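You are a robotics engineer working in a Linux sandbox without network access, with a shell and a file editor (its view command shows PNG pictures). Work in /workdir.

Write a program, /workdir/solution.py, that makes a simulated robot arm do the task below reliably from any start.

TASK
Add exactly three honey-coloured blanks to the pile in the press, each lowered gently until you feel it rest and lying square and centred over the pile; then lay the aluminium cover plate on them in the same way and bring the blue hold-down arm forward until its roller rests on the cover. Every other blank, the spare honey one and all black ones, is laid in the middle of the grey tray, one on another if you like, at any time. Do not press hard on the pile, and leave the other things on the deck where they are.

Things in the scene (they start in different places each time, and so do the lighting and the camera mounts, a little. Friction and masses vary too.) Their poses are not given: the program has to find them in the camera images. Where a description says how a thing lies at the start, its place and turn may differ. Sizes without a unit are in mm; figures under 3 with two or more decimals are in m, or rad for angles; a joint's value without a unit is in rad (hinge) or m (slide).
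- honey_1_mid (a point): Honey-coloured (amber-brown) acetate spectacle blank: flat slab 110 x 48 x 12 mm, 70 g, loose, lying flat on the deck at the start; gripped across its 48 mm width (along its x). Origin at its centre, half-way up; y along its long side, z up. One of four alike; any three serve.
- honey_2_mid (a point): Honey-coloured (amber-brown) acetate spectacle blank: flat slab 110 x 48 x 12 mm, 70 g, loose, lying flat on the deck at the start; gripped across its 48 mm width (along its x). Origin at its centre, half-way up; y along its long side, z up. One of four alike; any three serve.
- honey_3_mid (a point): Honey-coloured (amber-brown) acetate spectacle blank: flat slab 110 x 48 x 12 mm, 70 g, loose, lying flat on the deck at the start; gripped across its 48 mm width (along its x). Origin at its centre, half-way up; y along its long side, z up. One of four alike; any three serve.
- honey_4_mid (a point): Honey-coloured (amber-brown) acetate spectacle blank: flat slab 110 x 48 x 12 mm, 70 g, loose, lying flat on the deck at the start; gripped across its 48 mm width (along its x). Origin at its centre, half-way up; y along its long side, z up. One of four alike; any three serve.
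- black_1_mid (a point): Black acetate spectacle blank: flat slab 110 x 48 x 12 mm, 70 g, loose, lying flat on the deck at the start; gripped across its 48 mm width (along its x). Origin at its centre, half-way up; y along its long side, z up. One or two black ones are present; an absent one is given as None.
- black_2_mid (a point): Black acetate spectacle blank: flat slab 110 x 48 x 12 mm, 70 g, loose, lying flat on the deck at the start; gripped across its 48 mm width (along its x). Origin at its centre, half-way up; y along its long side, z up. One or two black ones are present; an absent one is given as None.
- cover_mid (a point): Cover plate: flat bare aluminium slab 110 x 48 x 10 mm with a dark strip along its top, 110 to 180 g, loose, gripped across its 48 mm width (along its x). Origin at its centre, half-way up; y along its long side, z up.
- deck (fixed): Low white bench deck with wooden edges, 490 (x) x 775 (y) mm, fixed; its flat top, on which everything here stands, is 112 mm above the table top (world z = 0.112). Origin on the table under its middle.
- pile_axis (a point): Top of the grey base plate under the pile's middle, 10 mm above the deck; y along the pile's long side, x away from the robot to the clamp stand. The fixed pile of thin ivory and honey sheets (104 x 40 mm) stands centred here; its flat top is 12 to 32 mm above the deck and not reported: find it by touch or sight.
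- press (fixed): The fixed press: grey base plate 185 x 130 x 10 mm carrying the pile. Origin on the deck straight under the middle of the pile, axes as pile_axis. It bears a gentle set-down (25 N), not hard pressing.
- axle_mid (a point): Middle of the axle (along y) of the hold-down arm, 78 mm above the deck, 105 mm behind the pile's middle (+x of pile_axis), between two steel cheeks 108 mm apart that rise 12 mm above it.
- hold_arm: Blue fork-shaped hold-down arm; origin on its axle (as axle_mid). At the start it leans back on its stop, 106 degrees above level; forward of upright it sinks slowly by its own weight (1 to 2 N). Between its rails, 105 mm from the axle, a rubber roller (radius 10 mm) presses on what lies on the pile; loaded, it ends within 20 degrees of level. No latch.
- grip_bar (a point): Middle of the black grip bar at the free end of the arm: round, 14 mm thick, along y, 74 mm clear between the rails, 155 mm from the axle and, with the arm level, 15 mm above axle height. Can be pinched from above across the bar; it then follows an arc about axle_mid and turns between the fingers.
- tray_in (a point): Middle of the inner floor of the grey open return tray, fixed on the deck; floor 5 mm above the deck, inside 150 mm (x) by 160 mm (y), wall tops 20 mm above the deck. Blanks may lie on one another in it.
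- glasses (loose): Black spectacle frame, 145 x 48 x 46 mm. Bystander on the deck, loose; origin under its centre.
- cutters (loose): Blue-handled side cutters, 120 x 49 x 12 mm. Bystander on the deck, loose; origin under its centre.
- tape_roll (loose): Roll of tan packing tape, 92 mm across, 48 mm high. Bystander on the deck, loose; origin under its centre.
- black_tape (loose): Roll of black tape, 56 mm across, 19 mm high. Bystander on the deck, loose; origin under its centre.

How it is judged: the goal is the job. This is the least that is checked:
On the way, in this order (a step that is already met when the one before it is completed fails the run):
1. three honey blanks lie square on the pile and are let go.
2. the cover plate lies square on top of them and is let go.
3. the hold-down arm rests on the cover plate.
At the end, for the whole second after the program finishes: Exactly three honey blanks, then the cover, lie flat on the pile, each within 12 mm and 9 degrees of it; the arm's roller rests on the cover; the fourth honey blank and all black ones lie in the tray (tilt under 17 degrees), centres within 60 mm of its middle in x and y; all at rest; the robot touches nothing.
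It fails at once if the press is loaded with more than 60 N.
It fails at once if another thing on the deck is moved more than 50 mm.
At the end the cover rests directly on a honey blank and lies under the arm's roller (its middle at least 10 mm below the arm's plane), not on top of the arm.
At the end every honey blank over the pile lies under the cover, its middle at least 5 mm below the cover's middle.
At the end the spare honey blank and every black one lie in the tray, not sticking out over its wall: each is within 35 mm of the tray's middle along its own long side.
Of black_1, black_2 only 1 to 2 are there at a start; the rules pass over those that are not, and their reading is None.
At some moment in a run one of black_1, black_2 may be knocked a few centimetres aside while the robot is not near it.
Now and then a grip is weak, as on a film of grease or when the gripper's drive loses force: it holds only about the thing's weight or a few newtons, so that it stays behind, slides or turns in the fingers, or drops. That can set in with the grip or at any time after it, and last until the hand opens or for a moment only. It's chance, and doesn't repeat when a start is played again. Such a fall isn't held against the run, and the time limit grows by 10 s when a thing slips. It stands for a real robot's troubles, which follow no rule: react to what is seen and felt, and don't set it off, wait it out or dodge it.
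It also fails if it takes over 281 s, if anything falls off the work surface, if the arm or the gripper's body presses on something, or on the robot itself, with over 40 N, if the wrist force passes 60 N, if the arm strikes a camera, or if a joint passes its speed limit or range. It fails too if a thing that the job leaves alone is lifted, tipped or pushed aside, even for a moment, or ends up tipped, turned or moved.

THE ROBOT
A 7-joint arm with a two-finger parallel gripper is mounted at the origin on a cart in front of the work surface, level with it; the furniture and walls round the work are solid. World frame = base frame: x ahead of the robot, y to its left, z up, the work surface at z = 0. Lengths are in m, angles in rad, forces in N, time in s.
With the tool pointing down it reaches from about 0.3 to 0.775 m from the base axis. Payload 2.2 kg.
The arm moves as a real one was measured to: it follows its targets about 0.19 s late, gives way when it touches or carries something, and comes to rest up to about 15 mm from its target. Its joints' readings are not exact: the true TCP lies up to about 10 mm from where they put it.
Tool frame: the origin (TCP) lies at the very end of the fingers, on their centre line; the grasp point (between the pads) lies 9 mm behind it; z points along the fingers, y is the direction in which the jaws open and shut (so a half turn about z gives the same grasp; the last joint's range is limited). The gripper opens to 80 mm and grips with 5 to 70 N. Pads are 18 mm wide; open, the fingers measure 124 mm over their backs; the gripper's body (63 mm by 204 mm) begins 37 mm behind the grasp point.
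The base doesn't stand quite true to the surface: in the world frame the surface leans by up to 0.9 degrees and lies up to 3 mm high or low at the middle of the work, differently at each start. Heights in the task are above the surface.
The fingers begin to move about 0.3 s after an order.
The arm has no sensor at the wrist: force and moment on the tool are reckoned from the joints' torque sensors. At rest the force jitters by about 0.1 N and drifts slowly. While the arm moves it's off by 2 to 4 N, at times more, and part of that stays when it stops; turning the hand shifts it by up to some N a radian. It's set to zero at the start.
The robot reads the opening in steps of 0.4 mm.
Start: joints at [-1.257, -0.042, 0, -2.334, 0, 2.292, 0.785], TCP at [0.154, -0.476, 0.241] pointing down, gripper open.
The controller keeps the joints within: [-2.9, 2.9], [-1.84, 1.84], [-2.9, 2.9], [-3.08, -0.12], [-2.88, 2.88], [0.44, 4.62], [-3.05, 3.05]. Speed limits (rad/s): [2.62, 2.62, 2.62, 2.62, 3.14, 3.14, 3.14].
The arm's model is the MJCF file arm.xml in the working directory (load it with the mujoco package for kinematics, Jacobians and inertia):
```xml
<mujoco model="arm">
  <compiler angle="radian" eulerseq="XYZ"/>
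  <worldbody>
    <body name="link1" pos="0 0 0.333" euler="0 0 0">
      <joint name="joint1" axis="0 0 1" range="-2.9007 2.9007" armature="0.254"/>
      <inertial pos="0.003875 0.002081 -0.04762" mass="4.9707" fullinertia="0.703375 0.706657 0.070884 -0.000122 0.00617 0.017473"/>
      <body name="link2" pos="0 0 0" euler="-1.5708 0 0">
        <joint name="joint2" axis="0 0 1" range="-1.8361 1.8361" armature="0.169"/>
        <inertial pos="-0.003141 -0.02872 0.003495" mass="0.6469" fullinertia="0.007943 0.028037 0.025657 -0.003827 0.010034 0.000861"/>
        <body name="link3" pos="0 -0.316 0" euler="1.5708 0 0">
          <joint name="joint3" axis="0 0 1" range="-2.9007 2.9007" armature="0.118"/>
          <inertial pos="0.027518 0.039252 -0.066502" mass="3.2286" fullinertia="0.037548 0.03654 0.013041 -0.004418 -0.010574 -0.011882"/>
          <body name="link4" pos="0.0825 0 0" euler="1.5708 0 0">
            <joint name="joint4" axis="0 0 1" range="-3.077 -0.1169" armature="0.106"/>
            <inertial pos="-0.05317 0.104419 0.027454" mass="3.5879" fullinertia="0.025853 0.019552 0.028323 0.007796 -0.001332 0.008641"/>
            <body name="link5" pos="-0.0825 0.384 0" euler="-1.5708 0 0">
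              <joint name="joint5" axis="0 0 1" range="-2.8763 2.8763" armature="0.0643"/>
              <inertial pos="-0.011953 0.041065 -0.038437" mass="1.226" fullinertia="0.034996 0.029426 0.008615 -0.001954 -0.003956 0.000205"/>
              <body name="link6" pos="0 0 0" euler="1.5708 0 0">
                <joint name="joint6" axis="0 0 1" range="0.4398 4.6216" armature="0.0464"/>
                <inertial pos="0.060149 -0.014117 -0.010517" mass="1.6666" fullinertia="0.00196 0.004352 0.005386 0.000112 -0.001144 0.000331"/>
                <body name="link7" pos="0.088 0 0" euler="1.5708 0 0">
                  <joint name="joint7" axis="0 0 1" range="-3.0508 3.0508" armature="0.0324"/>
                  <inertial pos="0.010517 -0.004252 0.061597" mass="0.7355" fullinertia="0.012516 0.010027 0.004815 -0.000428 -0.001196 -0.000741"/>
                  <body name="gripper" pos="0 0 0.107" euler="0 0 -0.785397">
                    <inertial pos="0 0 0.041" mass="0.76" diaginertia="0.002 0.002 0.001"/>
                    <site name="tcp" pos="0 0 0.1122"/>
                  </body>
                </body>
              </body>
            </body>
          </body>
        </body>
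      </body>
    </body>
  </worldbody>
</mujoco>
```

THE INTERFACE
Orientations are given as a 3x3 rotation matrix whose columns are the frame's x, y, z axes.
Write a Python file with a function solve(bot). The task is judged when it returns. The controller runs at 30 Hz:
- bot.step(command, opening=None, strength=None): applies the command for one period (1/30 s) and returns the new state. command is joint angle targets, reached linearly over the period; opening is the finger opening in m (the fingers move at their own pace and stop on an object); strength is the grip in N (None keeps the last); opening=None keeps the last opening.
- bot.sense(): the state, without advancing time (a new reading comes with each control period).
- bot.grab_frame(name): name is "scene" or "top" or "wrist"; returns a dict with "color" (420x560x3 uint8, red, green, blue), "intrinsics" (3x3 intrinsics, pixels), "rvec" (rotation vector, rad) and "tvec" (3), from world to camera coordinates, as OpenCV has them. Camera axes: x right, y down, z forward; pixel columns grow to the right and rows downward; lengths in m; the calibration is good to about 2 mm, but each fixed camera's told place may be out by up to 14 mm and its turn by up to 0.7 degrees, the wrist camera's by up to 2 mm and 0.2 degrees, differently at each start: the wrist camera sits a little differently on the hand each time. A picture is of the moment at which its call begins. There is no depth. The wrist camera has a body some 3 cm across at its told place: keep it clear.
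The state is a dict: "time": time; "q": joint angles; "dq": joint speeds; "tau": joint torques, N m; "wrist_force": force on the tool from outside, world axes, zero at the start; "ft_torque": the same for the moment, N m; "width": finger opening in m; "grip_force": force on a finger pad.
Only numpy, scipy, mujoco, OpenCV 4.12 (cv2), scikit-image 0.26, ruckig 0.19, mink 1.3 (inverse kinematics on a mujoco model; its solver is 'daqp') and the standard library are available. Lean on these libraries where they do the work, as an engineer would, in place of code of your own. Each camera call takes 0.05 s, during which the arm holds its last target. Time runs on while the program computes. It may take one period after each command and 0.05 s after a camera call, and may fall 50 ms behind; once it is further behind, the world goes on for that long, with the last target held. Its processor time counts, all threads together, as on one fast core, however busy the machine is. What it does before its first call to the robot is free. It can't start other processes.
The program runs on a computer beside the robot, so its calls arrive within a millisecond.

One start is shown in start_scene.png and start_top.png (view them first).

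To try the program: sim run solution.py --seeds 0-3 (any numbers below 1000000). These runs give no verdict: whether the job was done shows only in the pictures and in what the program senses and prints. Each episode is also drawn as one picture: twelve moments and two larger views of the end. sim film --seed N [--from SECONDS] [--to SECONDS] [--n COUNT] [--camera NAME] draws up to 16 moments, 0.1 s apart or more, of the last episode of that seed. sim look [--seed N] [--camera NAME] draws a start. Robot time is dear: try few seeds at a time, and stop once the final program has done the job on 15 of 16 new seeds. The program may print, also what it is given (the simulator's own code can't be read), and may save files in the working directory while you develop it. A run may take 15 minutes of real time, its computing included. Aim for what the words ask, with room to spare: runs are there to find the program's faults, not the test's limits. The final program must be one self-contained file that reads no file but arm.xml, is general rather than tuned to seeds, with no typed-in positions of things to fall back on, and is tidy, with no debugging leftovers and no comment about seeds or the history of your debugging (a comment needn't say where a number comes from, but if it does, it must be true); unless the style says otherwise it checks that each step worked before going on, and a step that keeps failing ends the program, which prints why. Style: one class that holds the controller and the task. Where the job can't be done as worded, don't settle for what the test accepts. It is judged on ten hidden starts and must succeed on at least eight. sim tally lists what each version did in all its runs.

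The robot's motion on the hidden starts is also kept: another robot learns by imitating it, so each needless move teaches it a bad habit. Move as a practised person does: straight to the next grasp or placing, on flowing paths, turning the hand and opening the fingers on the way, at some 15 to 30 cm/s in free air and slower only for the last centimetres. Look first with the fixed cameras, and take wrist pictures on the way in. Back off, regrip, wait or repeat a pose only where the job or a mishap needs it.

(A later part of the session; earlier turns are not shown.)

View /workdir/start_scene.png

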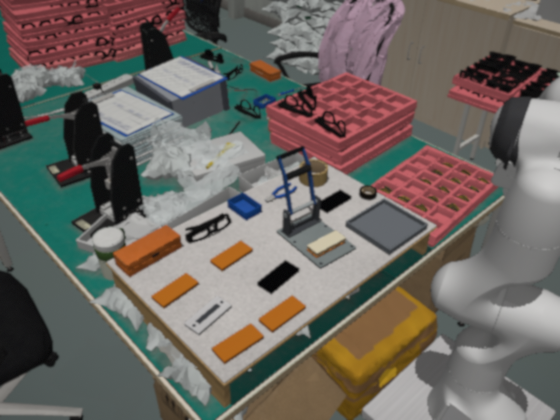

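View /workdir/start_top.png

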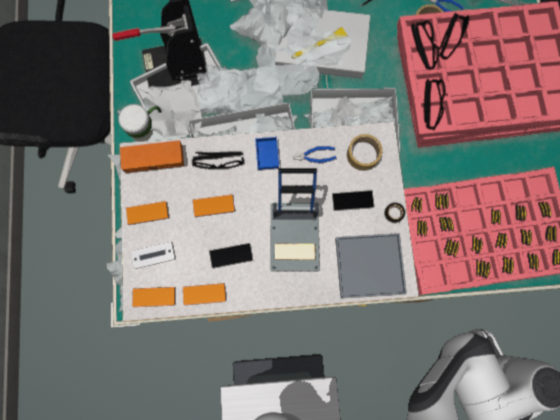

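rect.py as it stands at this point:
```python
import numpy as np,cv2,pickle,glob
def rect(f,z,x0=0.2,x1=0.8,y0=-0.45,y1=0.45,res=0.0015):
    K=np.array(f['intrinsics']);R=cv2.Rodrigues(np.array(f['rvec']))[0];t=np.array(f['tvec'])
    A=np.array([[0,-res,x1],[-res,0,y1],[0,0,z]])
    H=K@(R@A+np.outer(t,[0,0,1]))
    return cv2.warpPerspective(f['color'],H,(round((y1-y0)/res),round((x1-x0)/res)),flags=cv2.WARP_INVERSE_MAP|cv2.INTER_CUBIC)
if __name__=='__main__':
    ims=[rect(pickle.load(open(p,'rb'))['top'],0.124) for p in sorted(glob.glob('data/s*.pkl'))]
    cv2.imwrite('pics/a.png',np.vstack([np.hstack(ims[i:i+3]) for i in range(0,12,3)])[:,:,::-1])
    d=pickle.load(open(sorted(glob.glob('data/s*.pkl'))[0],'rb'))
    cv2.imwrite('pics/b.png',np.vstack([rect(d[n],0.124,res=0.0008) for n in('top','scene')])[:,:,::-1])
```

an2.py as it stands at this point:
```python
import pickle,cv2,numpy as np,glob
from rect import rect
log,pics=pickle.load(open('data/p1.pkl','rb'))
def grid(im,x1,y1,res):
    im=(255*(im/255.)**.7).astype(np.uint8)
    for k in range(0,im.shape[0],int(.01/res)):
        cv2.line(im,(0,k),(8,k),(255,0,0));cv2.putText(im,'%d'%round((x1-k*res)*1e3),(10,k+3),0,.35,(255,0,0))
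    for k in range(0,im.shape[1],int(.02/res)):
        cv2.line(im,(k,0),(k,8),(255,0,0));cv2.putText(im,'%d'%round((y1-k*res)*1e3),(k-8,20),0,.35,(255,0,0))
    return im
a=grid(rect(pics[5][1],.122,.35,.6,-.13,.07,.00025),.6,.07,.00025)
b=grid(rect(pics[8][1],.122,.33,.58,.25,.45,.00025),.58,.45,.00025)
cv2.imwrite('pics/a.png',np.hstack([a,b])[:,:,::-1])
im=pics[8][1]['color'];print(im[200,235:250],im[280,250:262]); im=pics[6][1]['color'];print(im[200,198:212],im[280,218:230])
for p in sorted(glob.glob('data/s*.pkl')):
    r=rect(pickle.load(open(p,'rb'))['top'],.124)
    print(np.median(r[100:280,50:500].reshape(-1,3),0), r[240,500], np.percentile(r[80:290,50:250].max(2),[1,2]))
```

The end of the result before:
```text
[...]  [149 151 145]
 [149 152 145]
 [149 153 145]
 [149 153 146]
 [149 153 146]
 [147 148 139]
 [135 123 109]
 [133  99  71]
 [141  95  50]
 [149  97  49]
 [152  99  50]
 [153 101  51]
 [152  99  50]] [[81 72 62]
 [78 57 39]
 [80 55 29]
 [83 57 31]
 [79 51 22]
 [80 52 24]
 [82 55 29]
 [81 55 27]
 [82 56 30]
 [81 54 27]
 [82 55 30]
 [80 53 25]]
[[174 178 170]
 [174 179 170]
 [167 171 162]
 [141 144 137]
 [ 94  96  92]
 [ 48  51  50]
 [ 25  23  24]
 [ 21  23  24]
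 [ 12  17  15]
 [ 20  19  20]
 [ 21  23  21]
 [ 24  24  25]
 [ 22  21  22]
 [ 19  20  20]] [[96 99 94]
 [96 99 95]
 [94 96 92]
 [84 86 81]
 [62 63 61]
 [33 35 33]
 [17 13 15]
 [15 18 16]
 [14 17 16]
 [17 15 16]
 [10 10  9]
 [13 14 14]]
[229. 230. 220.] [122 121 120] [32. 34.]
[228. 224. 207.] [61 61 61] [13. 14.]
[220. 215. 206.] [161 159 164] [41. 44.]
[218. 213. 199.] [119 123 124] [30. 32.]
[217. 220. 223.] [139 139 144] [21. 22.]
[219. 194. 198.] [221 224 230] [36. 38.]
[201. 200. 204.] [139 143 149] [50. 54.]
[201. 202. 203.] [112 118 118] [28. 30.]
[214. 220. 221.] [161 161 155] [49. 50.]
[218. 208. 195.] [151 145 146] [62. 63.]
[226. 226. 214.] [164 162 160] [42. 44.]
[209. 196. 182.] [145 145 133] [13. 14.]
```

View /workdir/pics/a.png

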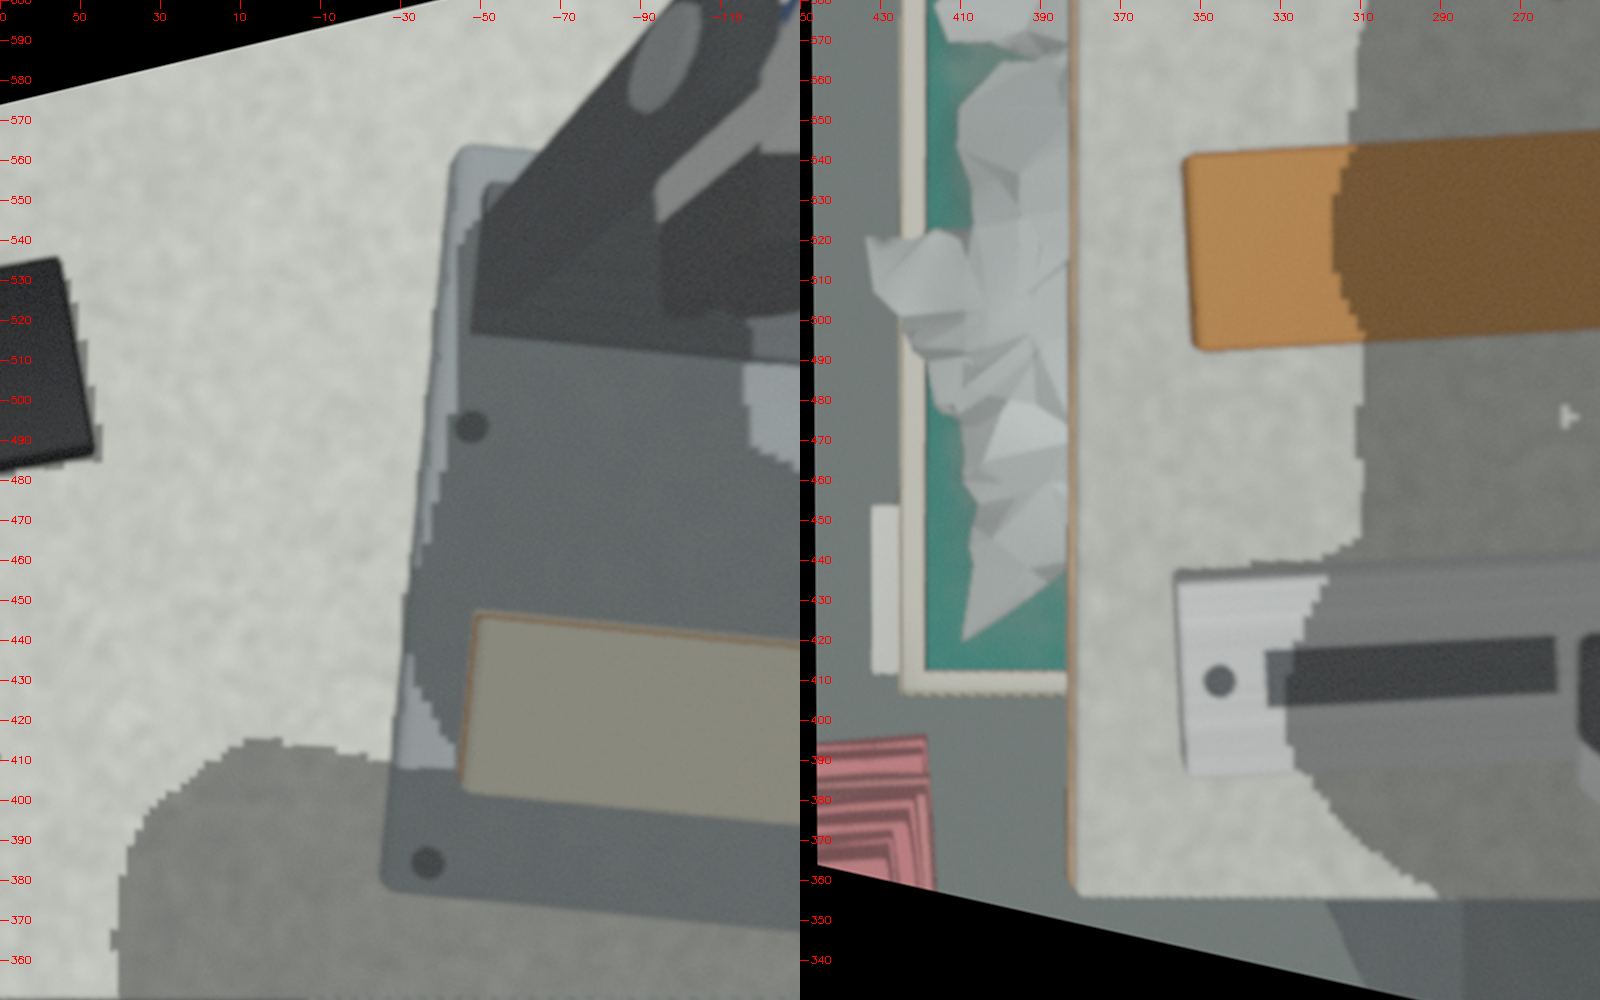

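```bash
cd /workdir; cat > vis.py <<'E'
import itertools
from types import SimpleNamespace as Record
import cv2, numpy as np
from scipy.optimize import least_squares
from scipy.spatial.transform import Rotation
cv2.setNumThreads(1)
DECK_Z=0.112
DECK_SIZE=(0.490,0.775)
HALF = {"honey": (0.024, 0.055, 0.006), "black": (0.024, 0.055, 0.006), "cover": (0.024, 0.055, 0.005)}
SKETCH = {
    "honey": [(-34, 34, 65, 0.0), (-24, 24, 55, 1.0)],
    "black": [(-34, 34, 65, 0.0), (-24, 24, 55, 1.0)],
    "cover": [(-22, 22, 54, 0.0), (-7, 7, 36, 1.0)],
    "press": [(-50, 95, 78, 0.0), (-47, 95, 65, 1.0), (-20, 20, 52, 0.0)],
    "tray": [(-88, 88, 93, 0.0), (-78, 78, 83, 1.0)],
}
def rotation(pose):
    return Rotation.from_euler("ZYX", pose[..., 3:]).as_matrix()
def to_world(pose, points):
    return np.asarray(points) @ rotation(pose).T + pose[:3]
def to_local(pose, points):
    return (np.asarray(points) - pose[:3]) @ rotation(pose)
def project(view, points):
    h = points @ view.P[:, :3].T + view.P[:, 3]
    return h[:, :2] / h[:, 2:]
def mkview(f):
    R=cv2.Rodrigues(np.asarray(f['rvec'],float))[0];t=np.asarray(f['tvec'])
    return Record(color=f['color'],P=np.asarray(f['intrinsics'])@np.c_[R,t],eye=-R.T@t,free=np.ones(f['color'].shape[:2],np.uint8))
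def cue(kind, rgb):
    rgb = rgb.astype(np.float32)
    total = rgb[..., 0] + rgb[..., 1] + rgb[..., 2] + 40
    warmth = (rgb[..., 0] - rgb[..., 2]) / total
    if kind == "honey":
        return 3 * np.clip(warmth, 0, 0.33)
    if kind == "pile":
        return 0.5 * np.log(total) + 4 * np.clip(warmth, -0.05, 0.08)
    if kind == "black":
        return -np.log(np.maximum(np.maximum(rgb[..., 0], rgb[..., 1]), rgb[..., 2]) + np.float32(12))
    return -np.log(total)
def rectify(view, pose, reach, pixel):
    n = np.round(np.array(reach) / pixel).astype(int)
    R = rotation(pose)
    plane = np.c_[R[:, 0] * pixel, R[:, 1] * pixel, pose[:3] - R[:, :2] @ n * pixel]
    H = view.P @ np.vstack([plane, [0, 0, 1]])
    return cv2.warpPerspective(view.color, H, tuple(2 * n + 1), flags=cv2.WARP_INVERSE_MAP | cv2.INTER_LINEAR, borderMode=cv2.BORDER_REPLICATE), plane
def match(view, kind, around, reach, turns, pixel):
    x0, x1, y1, _ = SKETCH[kind][0]
    step = 1000 * pixel
    x, y = np.meshgrid(np.arange(round(x0 / step), round(x1 / step) + 1) * step, np.arange(-round(y1 / step), round(y1 / step) + 1) * step)
    sketch = np.zeros(x.shape, np.float32)
    for lo, hi, half, value in SKETCH[kind][1:]:
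        inside = np.clip(np.minimum(np.minimum(x - lo, hi - x), half - abs(y)) / step + 0.5, 0, 1)
        sketch += (inside * (value - sketch)).astype(np.float32)
    hits = []
    for turn in turns:
        pose = around + [0, 0, 0, turn, 0, 0]
        c, s = abs(np.cos(turn)), abs(np.sin(turn))
        span = np.array([[c, s], [s, c]]) @ reach + np.array([x1, y1]) / 1000
        patch, plane = rectify(view, pose, span, pixel)
        image = cue(kind, patch)
        score = cv2.matchTemplate(image, sketch, cv2.TM_CCOEFF_NORMED)
        peaks = (score > 0.45) & (score == cv2.dilate(score, np.ones((7, 7))))
        for row, col in np.argwhere(peaks):
            window = image[row:row + len(sketch), col:col + sketch.shape[1]]
            contrast = score[row, col] * window.std() / sketch.std()
            where = plane @ [col - x[0, 0] / step, row - y[0, 0] / step, 1]
            if contrast > 0.2 and np.all(abs(to_local(around, where)[:2]) < reach):
                hits.append(Record(kind=kind, pose=np.r_[where, pose[3:]], score=score[row, col], contrast=contrast))
    best = []
    for hit in sorted(hits, key=lambda h: -h.score):
        if all(np.any(abs(to_local(b.pose, hit.pose[:3])[:2]) > (0.035, 0.075)) for b in best):
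            best.append(hit)
    return best
def outline(centre, half, eye, spacing=0.006):
    centre, half = np.array(centre), np.array(half)
    points, tangents = [], []
    for along in range(3):
        a, b = (along + 1) % 3, (along + 2) % 3
        count = int(2 * half[along] / spacing) - 1
        for sa, sb in itertools.product((-1, 1), repeat=2):
            if count > 0 and (sa * (eye - centre)[a] > half[a]) != (sb * (eye - centre)[b] > half[b]):
                edge = np.zeros((count, 3))
                edge[:, along] = np.linspace(-1, 1, count + 2)[1:-1]
                edge[:, a], edge[:, b] = sa, sb
                points.append(centre + edge * half)
                tangents.append(np.tile(np.eye(3)[along], (count, 1)))
    return np.vstack(points), np.vstack(tangents)
def fit(view, kind, box, guess, slack, windows, dbg=None):
    """slack: prior std for each of the 6 pose values"""
    pose = guess.copy(); slack=np.array(slack); free=slack>0
    for window in windows:
        points, tangents = outline(*box, to_local(pose, view.eye))
        at = project(view, to_world(pose, points))
        along = project(view, to_world(pose, points + 0.001 * tangents)) - at
        normal = along[:, ::-1] * [1, -1] / np.linalg.norm(along, axis=1, keepdims=True)
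        normal *= np.sign(np.sum(normal * (at - project(view, to_world(pose, [box[0]]))), axis=1, keepdims=True))
        offsets = np.arange(-window - 3, window + 4)
        line = (at[:, None] + offsets[:, None] * normal[:, None]).astype(np.float32)
        clear = cv2.remap(view.free, line, None, cv2.INTER_NEAREST).all(axis=1)
        if clear.sum()<10: return None
        points, at, normal, line = points[clear], at[clear], normal[clear], line[clear]
        rgb = cv2.remap(view.color, line, None, cv2.INTER_LINEAR).astype(np.float32)
        profile = cue(kind, rgb)
        drop = (profile[:, :-2] - profile[:, 2:])[:, 2:-2]
        peak = np.argmax(drop * (1 - 0.4 * (offsets[3:-3] / window) ** 2), axis=1)
        rows = np.arange(len(peak))
        good = drop[rows, peak] > 0.08
        near = peak[:, None] + np.arange(5)
        change = np.sum((rgb[:, :-2] - rgb[:, 2:]) ** 2, axis=2)[rows[:, None], near] + 1e-6
        edge = at + normal * (np.sum(change * offsets[near + 1], axis=1) / change.sum(axis=1))[:, None]
        def misfit(x):
            trial = guess.copy(); trial[free] += x * slack[free]
            return np.sum((project(view, to_world(trial, points)) - edge) * normal, axis=1)
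        x = least_squares(lambda x: np.r_[misfit(x)[good], 0.5*x], ((pose - guess)[free] / slack[free]), loss="cauchy", f_scale=max(0.5, window / 6), max_nfev=8).x
        pose[free] = guess[free] + x * slack[free]
    inl=good & (abs(misfit(x)) < 1.2)
    if dbg is not None:
        for e,i in zip(edge,inl): cv2.circle(dbg,tuple(np.round(e).astype(int)),1,(0,255,0) if i else (255,0,0),-1)
    return Record(pose=pose, support=inl.mean(), visible=clear.mean())
E
cat > t1.py <<'E'
from vis import *
import pickle,glob,time
np.set_printoptions(precision=4,suppress=True,linewidth=150)
ims=[]
for p in sorted(glob.glob('data/s*.pkl')):
    v=mkview(pickle.load(open(p,'rb'))['top']); t=time.process_time()
    patch,plane=rectify(v,np.array([0.55,0,DECK_Z,0,0,0]),(0.45,0.6),0.005)
    white=cv2.blur(patch.min(axis=2).astype(np.float32),(98,155),borderType=cv2.BORDER_CONSTANT)
    deck=np.r_[plane@np.r_[cv2.minMaxLoc(white)[3],1],0,0,0]
    print(p,deck[:2]); im=v.color.copy()
    for kind,z,turns in [('press',.02,np.arange(-.3,.31,.1)),('tray',.02,np.arange(-.3,.31,.1))]+[(k,.012,np.arange(-1.5,1.6,.15)) for k in('honey','black','cover')]:
        t=time.process_time()
        h=match(v,kind,deck+[0,0,z,0,0,0],np.array(DECK_SIZE)/2,turns,0.004)
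        print('  ',kind,'%.0fms'%(1e3*(time.process_time()-t)),' '.join('%.2f/%.2f(%.2f,%.2f)'%(a.score,a.contrast,*a.pose[:2]) for a in h[:6 if kind=='honey' else 4]))
E
python t1.py
```

```text
data/s23524480.pkl [0.605 0.005]
   press 17ms 0.77/0.39(0.45,-0.06) 0.52/0.24(0.60,0.17) 0.47/0.22(0.37,-0.28) 0.47/0.37(0.73,0.25)
   tray 14ms 0.83/0.42(0.45,-0.26)
   honey 72ms 0.98/0.94(0.69,-0.18) 0.97/0.93(0.53,0.32) 0.96/0.93(0.49,0.16) 0.96/0.91(0.67,0.17) 0.61/0.48(0.81,0.27) 0.48/0.49(0.79,0.37)
   black 79ms 0.95/1.36(0.40,0.31) 0.95/1.57(0.41,0.18) 0.63/0.33(0.50,-0.29) 0.62/0.33(0.42,-0.32)
   cover 109ms 0.89/0.58(0.64,0.32) 0.78/1.30(0.66,-0.07) 0.76/1.45(0.79,0.09) 0.74/1.44(0.61,-0.09)
data/s23524682.pkl [0.585 0.02 ]
   press 35ms 0.75/0.49(0.53,-0.00) 0.54/0.68(0.67,0.02) 0.54/0.30(0.35,-0.25) 0.52/0.89(0.56,0.32)
   tray 26ms 0.78/0.42(0.44,-0.22)
   honey 93ms 0.98/0.88(0.65,-0.14) 0.97/0.89(0.39,0.16) 0.97/0.88(0.52,0.33) 0.94/0.86(0.39,0.32) 0.61/0.45(0.76,0.28) 0.50/0.48(0.76,0.38)
   black 110ms 0.96/1.95(0.47,0.18) 0.95/2.09(0.61,0.33) 0.64/0.31(0.58,0.19) 0.64/0.57(0.64,0.02)
   cover 124ms 0.93/0.60(0.58,0.19) 0.76/0.62(0.72,-0.16) 0.75/1.42(0.77,0.14) 0.71/0.82(0.69,-0.25)
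data/s23526049.pkl [ 0.59 -0.01]
   press 33ms 0.73/0.31(0.41,-0.09) 0.56/0.55(0.49,-0.09) 0.48/0.31(0.72,0.26) 0.46/0.54(0.41,0.29)
   tray 29ms 0.63/0.20(0.44,-0.29)
   honey 96ms 0.98/0.89(0.40,0.16) 0.97/0.89(0.67,-0.18) 0.96/0.88(0.50,0.07) 0.96/0.88(0.59,0.10) 0.60/0.44(0.79,0.26) 0.49/0.48(0.77,0.35)
   black 80ms 0.95/1.35(0.47,0.29) 0.71/0.79(0.57,-0.10) 0.52/0.68(0.77,0.12) 0.46/0.40(0.58,-0.39)
   cover 122ms 0.93/0.68(0.60,0.31) 0.80/1.08(0.62,-0.09) 0.77/0.50(0.77,-0.20) 0.75/1.37(0.78,0.09)
data/s23526082.pkl [0.6 0. ]
   press 30ms 0.74/0.32(0.42,-0.09) 0.55/0.26(0.36,-0.24) 0.54/0.22(0.46,0.30) 0.54/0.64(0.45,0.12)
   tray 24ms 0.89/0.40(0.45,-0.27)
   honey 92ms 0.96/0.88(0.52,0.31) 0.94/0.87(0.40,0.14) 0.94/0.86(0.62,0.31) 0.90/0.84(0.61,-0.21) 0.62/0.46(0.78,0.26) 0.49/0.48(0.79,0.36)
   black 105ms 0.98/1.60(0.65,0.18) 0.98/1.46(0.51,0.11) 0.63/0.30(0.47,-0.34) 0.62/0.28(0.40,-0.23)
   cover 130ms 0.92/0.63(0.42,0.31) 0.80/1.25(0.63,-0.11) 0.73/0.47(0.73,-0.18) 0.73/0.47(0.76,-0.19)
data/s23531679.pkl [0.585 0.005]
   press 31ms 0.57/0.25(0.43,0.30) 0.51/0.66(0.43,0.15) 0.51/0.35(0.50,-0.02) 0.49/0.35(0.54,-0.03)
   tray 25ms 0.78/0.32(0.43,-0.23)
   honey 83ms 0.98/0.99(0.39,0.32) 0.98/0.98(0.50,0.32) 0.97/0.97(0.63,0.14) 0.94/0.94(0.39,0.18) 0.62/0.50(0.79,0.27) 0.47/0.49(0.76,0.36)
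   black 49ms 0.95/1.80(0.64,0.31) 0.94/1.52(0.49,0.13) 0.61/0.22(0.41,-0.17) 0.61/0.23(0.49,-0.20)
   cover 69ms 0.92/0.60(0.61,-0.23) 0.76/1.27(0.70,-0.03) 0.75/1.36(0.65,-0.03) 0.75/1.34(0.75,0.10)
data/s23532764.pkl [0.59 0.  ]
   press 19ms 0.73/0.31(0.42,0.01) 0.58/0.25(0.56,0.30) 0.51/0.75(0.45,0.17) 0.51/0.59(0.36,0.17)
   tray 16ms 0.71/0.27(0.48,-0.18)
   honey 66ms 0.98/0.99(0.39,0.31) 0.96/0.96(0.51,0.30) 0.95/0.95(0.62,0.16) 0.94/0.95(0.62,0.30) 0.62/0.48(0.79,0.32) 0.48/0.49(0.80,0.23)
   black 92ms 0.97/1.49(0.50,0.17) 0.95/1.40(0.41,0.17) 0.63/0.21(0.51,-0.12) 0.59/0.20(0.39,0.00)
   cover 136ms 0.91/0.59(0.63,-0.12) 0.78/1.12(0.63,-0.01) 0.77/1.40(0.78,0.09) 0.76/0.50(0.77,-0.18)
data/s23533337.pkl [ 0.595 -0.005]
   press 35ms 0.56/0.26(0.50,-0.05) 0.52/0.32(0.55,-0.05) 0.50/0.48(0.44,0.30) 0.50/0.32(0.82,0.10)
   tray 23ms 
   honey 83ms 0.99/0.91(0.62,0.31) 0.98/0.95(0.39,0.31) 0.97/0.79(0.62,0.17) 0.97/0.76(0.65,-0.21) 0.61/0.50(0.80,0.33) 0.47/0.46(0.77,0.24)
   black 60ms 0.98/0.97(0.51,0.17) 0.94/1.09(0.51,0.30) 0.68/0.44(0.60,-0.06) 0.57/0.47(0.78,0.12)
   cover 125ms 0.94/0.55(0.40,0.18) 0.76/0.40(0.79,-0.16) 0.73/0.39(0.75,-0.15) 0.72/0.80(0.72,-0.03)
data/s23535345.pkl [0.595 0.   ]
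   press 31ms 0.70/0.29(0.46,-0.01) 0.54/0.45(0.52,-0.01) 0.51/0.21(0.59,-0.23) 0.51/0.29(0.81,-0.13)
   tray 28ms 0.82/0.41(0.45,-0.27)
   honey 99ms 0.97/0.96(0.65,-0.23) 0.96/0.96(0.39,0.30) 0.95/0.94(0.51,0.31) 0.95/0.94(0.64,0.22) 0.61/0.48(0.80,0.33) 0.49/0.50(0.80,0.24)
   black 85ms 0.97/1.54(0.54,0.19) 0.61/0.22(0.43,0.01) 0.61/0.30(0.39,-0.30) 0.60/0.28(0.51,-0.30)
   cover 134ms 0.91/0.65(0.44,0.15) 0.79/1.23(0.68,-0.03) 0.77/1.51(0.77,0.11) 0.76/0.55(0.75,-0.16)
data/s23539888.pkl [ 0.595 -0.005]
   press 27ms 0.74/0.33(0.54,-0.01) 0.56/0.23(0.56,-0.19) 0.52/0.43(0.61,-0.01) 0.50/0.59(0.69,-0.00)
   tray 21ms 
   honey 98ms 0.98/0.96(0.39,0.31) 0.96/0.95(0.61,-0.18) 0.96/0.95(0.50,0.31) 0.95/0.94(0.50,0.17) 0.61/0.51(0.80,0.32) 0.48/0.49(0.80,0.23)
   black 87ms 0.95/1.24(0.40,0.16) 0.60/0.23(0.51,-0.03) 0.59/0.23(0.47,-0.31) 0.53/0.69(0.77,0.11)
   cover 121ms 0.94/0.66(0.64,0.20) 0.77/0.52(0.80,-0.17) 0.76/1.40(0.78,0.10) 0.72/0.76(0.68,-0.28)
data/s23540046.pkl [0.595 0.01 ]
   press 32ms 0.84/0.39(0.48,-0.04) 0.52/0.20(0.56,-0.22) 0.51/0.30(0.54,-0.04) 0.49/0.26(0.72,0.28)
   tray 28ms 0.68/0.27(0.45,-0.25) 0.48/0.37(0.58,-0.04)
   honey 90ms 0.98/0.85(0.65,0.27) 0.98/0.86(0.53,0.11) 0.98/0.85(0.67,0.15) 0.93/0.83(0.63,-0.23) 0.61/0.46(0.80,0.27) 0.49/0.46(0.77,0.36)
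   black 88ms 0.95/1.04(0.53,0.23) 0.62/0.23(0.47,-0.18) 0.59/0.26(0.47,-0.31) 0.59/0.21(0.39,-0.22)
   cover 122ms 0.89/0.53(0.43,0.30) 0.76/0.46(0.80,-0.15) 0.75/0.92(0.70,-0.07) 0.72/0.90(0.79,0.08)
data/s23540172.pkl [0.61  0.005]
   press 31ms 0.61/0.25(0.46,0.30) 0.59/0.35(0.55,-0.05) 0.56/0.68(0.69,-0.04) 0.54/0.50(0.60,-0.04)
   tray 26ms 
   honey 101ms 0.99/0.92(0.54,0.17) 0.98/0.92(0.66,0.23) 0.97/0.91(0.52,0.30) 0.95/0.90(0.41,0.32) 0.62/0.49(0.81,0.27) 0.49/0.49(0.79,0.36)
   black 91ms 0.98/1.29(0.63,0.11) 0.94/1.34(0.42,0.16) 0.70/0.54(0.65,-0.04) 0.61/0.22(0.52,-0.07)
   cover 133ms 0.92/0.61(0.59,-0.22) 0.76/1.39(0.79,0.12) 0.75/0.58(0.77,-0.16) 0.72/0.78(0.77,0.34)
data/s23542683.pkl [0.575 0.   ]
   press 33ms 0.77/0.56(0.50,-0.01) 0.65/0.37(0.53,0.30) 0.60/0.33(0.43,0.29) 0.57/0.69(0.64,-0.02)
   tray 24ms 0.73/0.41(0.49,-0.21)
   honey 90ms 0.98/0.91(0.39,0.13) 0.98/0.90(0.60,0.30) 0.97/0.90(0.38,0.28) 0.96/0.90(0.49,0.30) 0.61/0.45(0.78,0.27) 0.49/0.48(0.75,0.36)
   black 126ms 0.96/2.11(0.64,-0.24) 0.95/2.00(0.59,0.14) 0.64/0.46(0.46,-0.02) 0.64/0.35(0.72,0.24)
   cover 126ms 0.89/0.62(0.48,0.15) 0.73/0.59(0.76,-0.15) 0.73/0.60(0.72,-0.15) 0.73/1.33(0.68,-0.02)
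```

```bash
cd /workdir; python - <<'E'
s=open('vis.py').read()
s=s.replace('''        image = cue(kind, patch)
        score = cv2.matchTemplate(image, sketch, cv2.TM_CCOEFF_NORMED)
''','''        if kind in ("press", "tray", "cover"):
            value = np.maximum(np.maximum(patch[..., 0], patch[..., 1]), patch[..., 2]).astype(np.float32)
            least = np.minimum(np.minimum(patch[..., 0], patch[..., 1]), patch[..., 2])
            foreign = ((value - least > 0.22 * value + 5) | (value < 0.28 * view.white) * (view.white>0)).astype(np.float32)
        if kind in ("press", "tray"):
            image = np.clip((0.92 - value / view.white) / 0.12, 0, 1) * (1 - foreign)
        else:
            image = cue(kind, patch)
        score = cv2.matchTemplate(image, sketch, cv2.TM_CCOEFF_NORMED)
        if kind=='cover': score-=cv2.matchTemplate(foreign,np.ones_like(sketch)/sketch.size,cv2.TM_CCORR)
''')
s=s.replace("free=np.ones","white=0,free=np.ones")
open('vis.py','w').write(s)
s=open('t1.py').read()
s=s.replace("im=v.color.copy()","v.white=float(np.percentile(rectify(v,deck,np.array(DECK_SIZE)/2,.01)[0].max(axis=2),70))").replace("in('honey','black','cover')","in('cover',)")
open('t1.py','w').write(s)
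E
python t1.py
cat > t2.py <<'E'
from vis import *
import pickle,glob,time
np.set_printoptions(precision=4,suppress=True,linewidth=150)
log,pics=pickle.load(open('data/p1.pkl','rb'))
S=(.02,.02,.01,.2,0,0)
ims={}
def go(i,kind,box,g,mk=True):
    v=mkview(pics[i][1]); v.free[[0,-1]]=0; v.free[:,[0,-1]]=0
    if i!=6: v.free[303:,:152]=0;v.free[303:,405:]=0
    im=ims.setdefault(i,v.color.copy()); t=time.process_time(); g=np.array(g+[0,0.])
    if mk:
        h=match(v,kind,g+[0,0,.006,0,0,0],np.array([.035,.035]),[0],.002)
        if not h: print(i,kind,'none');return
        g=h[0].pose-[0,0,.006,0,0,0]
    r=fit(v,kind,box,g,S,(10,4,2),im)
    print(i,kind,mk and '%.2f'%h[0].score,r,'%.0fms'%(1e3*(time.process_time()-t)))
B=((0,0,0),(.024,.055,.006))
for i in(8,9,10):go(i,'honey',B,[.52,.31,.118,0])
for i in(2,3,6,11):go(i,'honey',B,[.40,.14,.118,-.2])
for i in(2,6,7):go(i,'black',B,[.51,.11,.118,.15])
for i in(6,7):go(i,'black',B,[.65,.18,.118,-.1])
for i in(8,9,11):go(i,'cover',((0,0,.005),(.007,.036,0)),[.42,.31,.117,0])
for i in(1,2,3,4,5):
    go(i,'pile',((0,0,-.004),(.02,.052,.004)),[.42,-.095,.132,-.08],False)
    go(i,'press',((.0475,0,.005),(.0925,.065,.005)),[.42,-.095,.112,-.08],False)
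go(1,'tray',((0,0,.01),(.078,.083,.01)),[.45,-.27,.112,-.08],False)
ims=[ims[k] for k in sorted(ims)]+[0*ims[1]]
cv2.imwrite('pics/a.png',np.vstack([np.hstack(ims[i:i+3]) for i in range(0,12,3)])[:,:,::-1])
E
python t2.py
```

View /workdir/pics/a.png

```text
data/s23524480.pkl [0.605 0.005]
   press 31ms 0.89/0.91(0.45,-0.06) 0.48/0.48(0.81,-0.33) 0.48/0.46(0.82,-0.26)
   tray 35ms 0.74/0.60(0.44,-0.26)
   cover 72ms 0.89/0.58(0.64,0.32) 0.71/0.42(0.60,-0.20) 0.61/0.40(0.43,-0.12) 0.60/0.46(0.76,-0.17)
data/s23524682.pkl [0.585 0.02 ]
   press 18ms 0.90/0.94(0.53,-0.00) 0.55/0.50(0.35,-0.25) 0.53/0.55(0.79,-0.31) 0.50/0.40(0.52,0.18)
   tray 18ms 0.80/0.70(0.44,-0.22) 0.47/0.56(0.54,0.01)
   cover 56ms 0.93/0.60(0.58,0.19) 0.62/0.51(0.72,-0.16) 0.61/0.73(0.73,0.14) 0.58/0.57(0.49,-0.30)
data/s23526049.pkl [ 0.59 -0.01]
   press 17ms 0.92/0.96(0.41,-0.09) 0.48/0.45(0.80,-0.34) 0.46/0.35(0.36,-0.27) 0.45/0.44(0.81,-0.06)
   tray 17ms 0.84/0.73(0.44,-0.29) 0.49/0.58(0.49,-0.09)
   cover 75ms 0.93/0.68(0.60,0.31) 0.63/0.85(0.62,-0.09) 0.62/0.40(0.77,-0.20) 0.61/0.71(0.75,0.10)
data/s23526082.pkl [0.6 0. ]
   press 18ms 0.92/0.95(0.42,-0.09) 0.55/0.48(0.36,-0.24)
   tray 27ms 0.78/0.66(0.45,-0.27) 0.49/0.58(0.50,-0.09)
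   cover 90ms 0.92/0.63(0.42,0.31) 0.62/0.71(0.74,0.11) 0.62/0.95(0.63,-0.10) 0.60/0.38(0.73,-0.18)
data/s23531679.pkl [0.585 0.005]
   press 17ms 0.88/0.88(0.49,-0.02) 0.52/0.44(0.35,-0.26) 0.51/0.44(0.79,-0.32) 0.47/0.45(0.79,0.12)
   tray 15ms 0.85/0.76(0.43,-0.23) 0.49/0.57(0.56,-0.04)
   cover 77ms 0.92/0.60(0.61,-0.23) 0.61/0.74(0.71,0.08) 0.58/1.03(0.75,0.09) 0.58/0.68(0.58,-0.05)
data/s23532764.pkl [0.59 0.  ]
   press 25ms 0.90/0.92(0.43,0.01) 0.54/0.50(0.79,-0.33) 0.51/0.54(0.38,-0.16)
   tray 27ms 0.86/0.77(0.48,-0.18) 0.51/0.60(0.50,0.01)
   cover 79ms 0.91/0.59(0.63,-0.12) 0.63/0.43(0.45,-0.27) 0.63/0.44(0.54,-0.26) 0.61/0.89(0.64,0.02)
data/s23533337.pkl [ 0.595 -0.005]
   press 16ms 0.88/0.81(0.50,-0.05) 0.58/0.53(0.81,-0.34) 0.51/0.47(0.46,0.15) 0.49/0.44(0.82,0.12)
   tray 18ms 0.75/0.61(0.43,-0.24) 0.49/0.54(0.59,-0.06)
   cover 95ms 0.94/0.55(0.40,0.18) 0.67/0.83(0.67,-0.03) 0.65/0.77(0.79,0.11) 0.62/0.33(0.79,-0.16)
data/s23535345.pkl [0.595 0.   ]
   press 32ms 0.90/0.93(0.47,-0.01) 0.52/0.52(0.81,-0.33) 0.52/0.43(0.37,-0.29) 0.49/0.47(0.81,-0.20)
   tray 35ms 0.82/0.72(0.45,-0.27) 0.49/0.58(0.54,-0.02) 0.46/0.55(0.49,-0.02)
   cover 121ms 0.91/0.65(0.44,0.15) 0.63/0.78(0.74,0.11) 0.63/0.98(0.68,-0.03) 0.61/0.44(0.75,-0.16)
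data/s23539888.pkl [ 0.595 -0.005]
   press 28ms 0.89/0.91(0.55,-0.01) 0.60/0.54(0.35,-0.21) 0.48/0.42(0.80,-0.34)
   tray 31ms 0.81/0.69(0.45,-0.24) 0.49/0.59(0.57,-0.00) 0.49/0.58(0.64,-0.00)
   cover 104ms 0.94/0.66(0.64,0.20) 0.63/0.42(0.80,-0.17) 0.61/0.36(0.40,-0.32) 0.59/0.36(0.49,-0.32)
data/s23540046.pkl [0.595 0.01 ]
   press 32ms 0.91/0.94(0.48,-0.04) 0.57/0.50(0.35,-0.28) 0.52/0.50(0.47,0.25) 0.45/0.43(0.55,-0.04)
   tray 19ms 0.84/0.75(0.45,-0.25) 0.54/0.64(0.56,-0.03)
   cover 88ms 0.89/0.53(0.43,0.30) 0.65/0.47(0.49,-0.33) 0.62/0.45(0.41,-0.33) 0.62/0.38(0.80,-0.15)
data/s23540172.pkl [0.61  0.005]
   press 25ms 0.88/0.91(0.55,-0.05) 0.51/0.48(0.81,-0.33) 0.45/0.39(0.82,-0.25)
   tray 26ms 0.76/0.62(0.45,-0.26) 0.48/0.57(0.57,-0.05)
   cover 72ms 0.92/0.61(0.59,-0.22) 0.64/0.42(0.53,-0.31) 0.62/0.40(0.52,-0.21) 0.60/0.46(0.77,-0.16)
data/s23542683.pkl [0.575 0.   ]
   press 20ms 0.80/0.80(0.50,-0.01) 0.54/0.53(0.78,-0.25) 0.49/0.53(0.38,-0.18) 0.48/0.48(0.78,-0.33)
   tray 13ms 0.64/0.49(0.48,-0.22)
   cover 78ms 0.89/0.62(0.48,0.15) 0.61/0.68(0.56,-0.26) 0.59/0.48(0.76,-0.15) 0.59/0.50(0.47,0.00)
8 honey 0.90 namespace(pose=array([0.5201, 0.2979, 0.1243, 0.0574, 0.    , 0.    ]), support=np.float64(1.0), visible=np.float64(1.0)) 12ms
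9 honey 0.86 namespace(pose=array([0.5196, 0.2986, 0.125 , 0.0589, 0.    , 0.    ]), support=np.float64(1.0), visible=np.float64(1.0)) 13ms
10 honey 0.82 namespace(pose=array([0.5194, 0.299 , 0.1254, 0.0588, 0.    , 0.    ]), support=np.float64(1.0), visible=np.float64(0.78)) 18ms
2 honey 0.96 namespace(pose=array([ 0.3982,  0.1334,  0.1179, -0.2161,  0.    ,  0.    ]), support=np.float64(0.96), visible=np.float64(1.0)) 20ms
3 honey 0.79 namespace(pose=array([ 0.3962,  0.134 ,  0.1167, -0.2184,  0.    ,  0.    ]), support=np.float64(1.0), visible=np.float64(0.56)) 11ms
6 honey 0.93 namespace(pose=array([ 0.3987,  0.129 ,  0.1167, -0.2187,  0.    ,  0.    ]), support=np.float64(0.84), visible=np.float64(1.0)) 10ms
11 honey 0.84 namespace(pose=array([ 0.4031,  0.1301,  0.122 , -0.2183,  0.    ,  0.    ]), support=np.float64(1.0), visible=np.float64(0.72)) 9ms
2 black 0.94 namespace(pose=array([0.4996, 0.1051, 0.1188, 0.177 , 0.    , 0.    ]), support=np.float64(1.0), visible=np.float64(1.0)) 11ms
6 black 0.91 namespace(pose=array([0.5025, 0.1013, 0.1207, 0.1776, 0.    , 0.    ]), support=np.float64(1.0), visible=np.float64(1.0)) 15ms
7 black 0.78 namespace(pose=array([0.498 , 0.103 , 0.1162, 0.1796, 0.    , 0.    ]), support=np.float64(0.9705882352941176), visible=np.float64(0.68)) 19ms
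6 black 0.84 namespace(pose=array([ 0.6511,  0.1745,  0.1224, -0.1637,  0.    ,  0.    ]), support=np.float64(0.7906976744186046), visible=np.float64(0.86)) 16ms
7 black 0.92 namespace(pose=array([ 0.6485,  0.175 ,  0.1173, -0.1433,  0.    ,  0.    ]), support=np.float64(0.86), visible=np.float64(1.0)) 11ms
8 cover 0.61 namespace(pose=array([0.4149, 0.2992, 0.1225, 0.0525, 0.    , 0.    ]), support=np.float64(1.0), visible=np.float64(0.9545454545454546)) 8ms
9 cover none
11 cover 0.78 namespace(pose=array([0.4144, 0.3044, 0.1236, 0.0551, 0.    , 0.    ]), support=np.float64(1.0), visible=np.float64(0.7727272727272727)) 9ms
1 pile False namespace(pose=array([ 0.4177, -0.1042,  0.1486, -0.1013,  0.    ,  0.    ]), support=np.float64(0.95), visible=np.float64(0.9523809523809523)) 16ms
1 press False namespace(pose=array([ 0.4123, -0.0929,  0.1123, -0.0973,  0.    ,  0.    ]), support=np.float64(0.7560975609756098), visible=np.float64(0.8367346938775511)) 24ms
2 pile False namespace(pose=array([ 0.4236, -0.0936,  0.1537, -0.0997,  0.    ,  0.    ]), support=np.float64(0.8571428571428571), visible=np.float64(1.0)) 13ms
2 press False namespace(pose=array([ 0.4155, -0.0948,  0.1148, -0.1013,  0.    ,  0.    ]), support=np.float64(0.9259259259259259), visible=np.float64(0.826530612244898)) 9ms
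3 pile False namespace(pose=array([ 0.4226, -0.096 ,  0.139 , -0.1006,  0.    ,  0.    ]), support=np.float64(0.6), visible=np.float64(0.9523809523809523)) 10ms
3 press False namespace(pose=array([ 0.4213, -0.0966,  0.115 , -0.0984,  0.    ,  0.    ]), support=np.float64(0.5833333333333334), visible=np.float64(0.3673469387755102)) 14ms
4 pile False namespace(pose=array([ 0.4217, -0.0922,  0.1495, -0.1018,  0.    ,  0.    ]), support=np.float64(0.8333333333333334), visible=np.float64(1.0)) 19ms
4 press False namespace(pose=array([ 0.4161, -0.0965,  0.1138, -0.1011,  0.    ,  0.    ]), support=np.float64(0.8522727272727273), visible=np.float64(0.8979591836734694)) 20ms
5 pile False namespace(pose=array([ 0.4218, -0.0905,  0.1475, -0.0991,  0.    ,  0.    ]), support=np.float64(0.8333333333333334), visible=np.float64(1.0)) 11ms
5 press False namespace(pose=array([ 0.4161, -0.096 ,  0.1139, -0.0995,  0.    ,  0.    ]), support=np.float64(0.8271604938271605), visible=np.float64(0.826530612244898)) 17ms
1 tray False namespace(pose=array([ 0.4448, -0.2801,  0.1207, -0.0971,  0.    ,  0.    ]), support=np.float64(0.9893617021276596), visible=np.float64(0.9215686274509803)) 19ms
```

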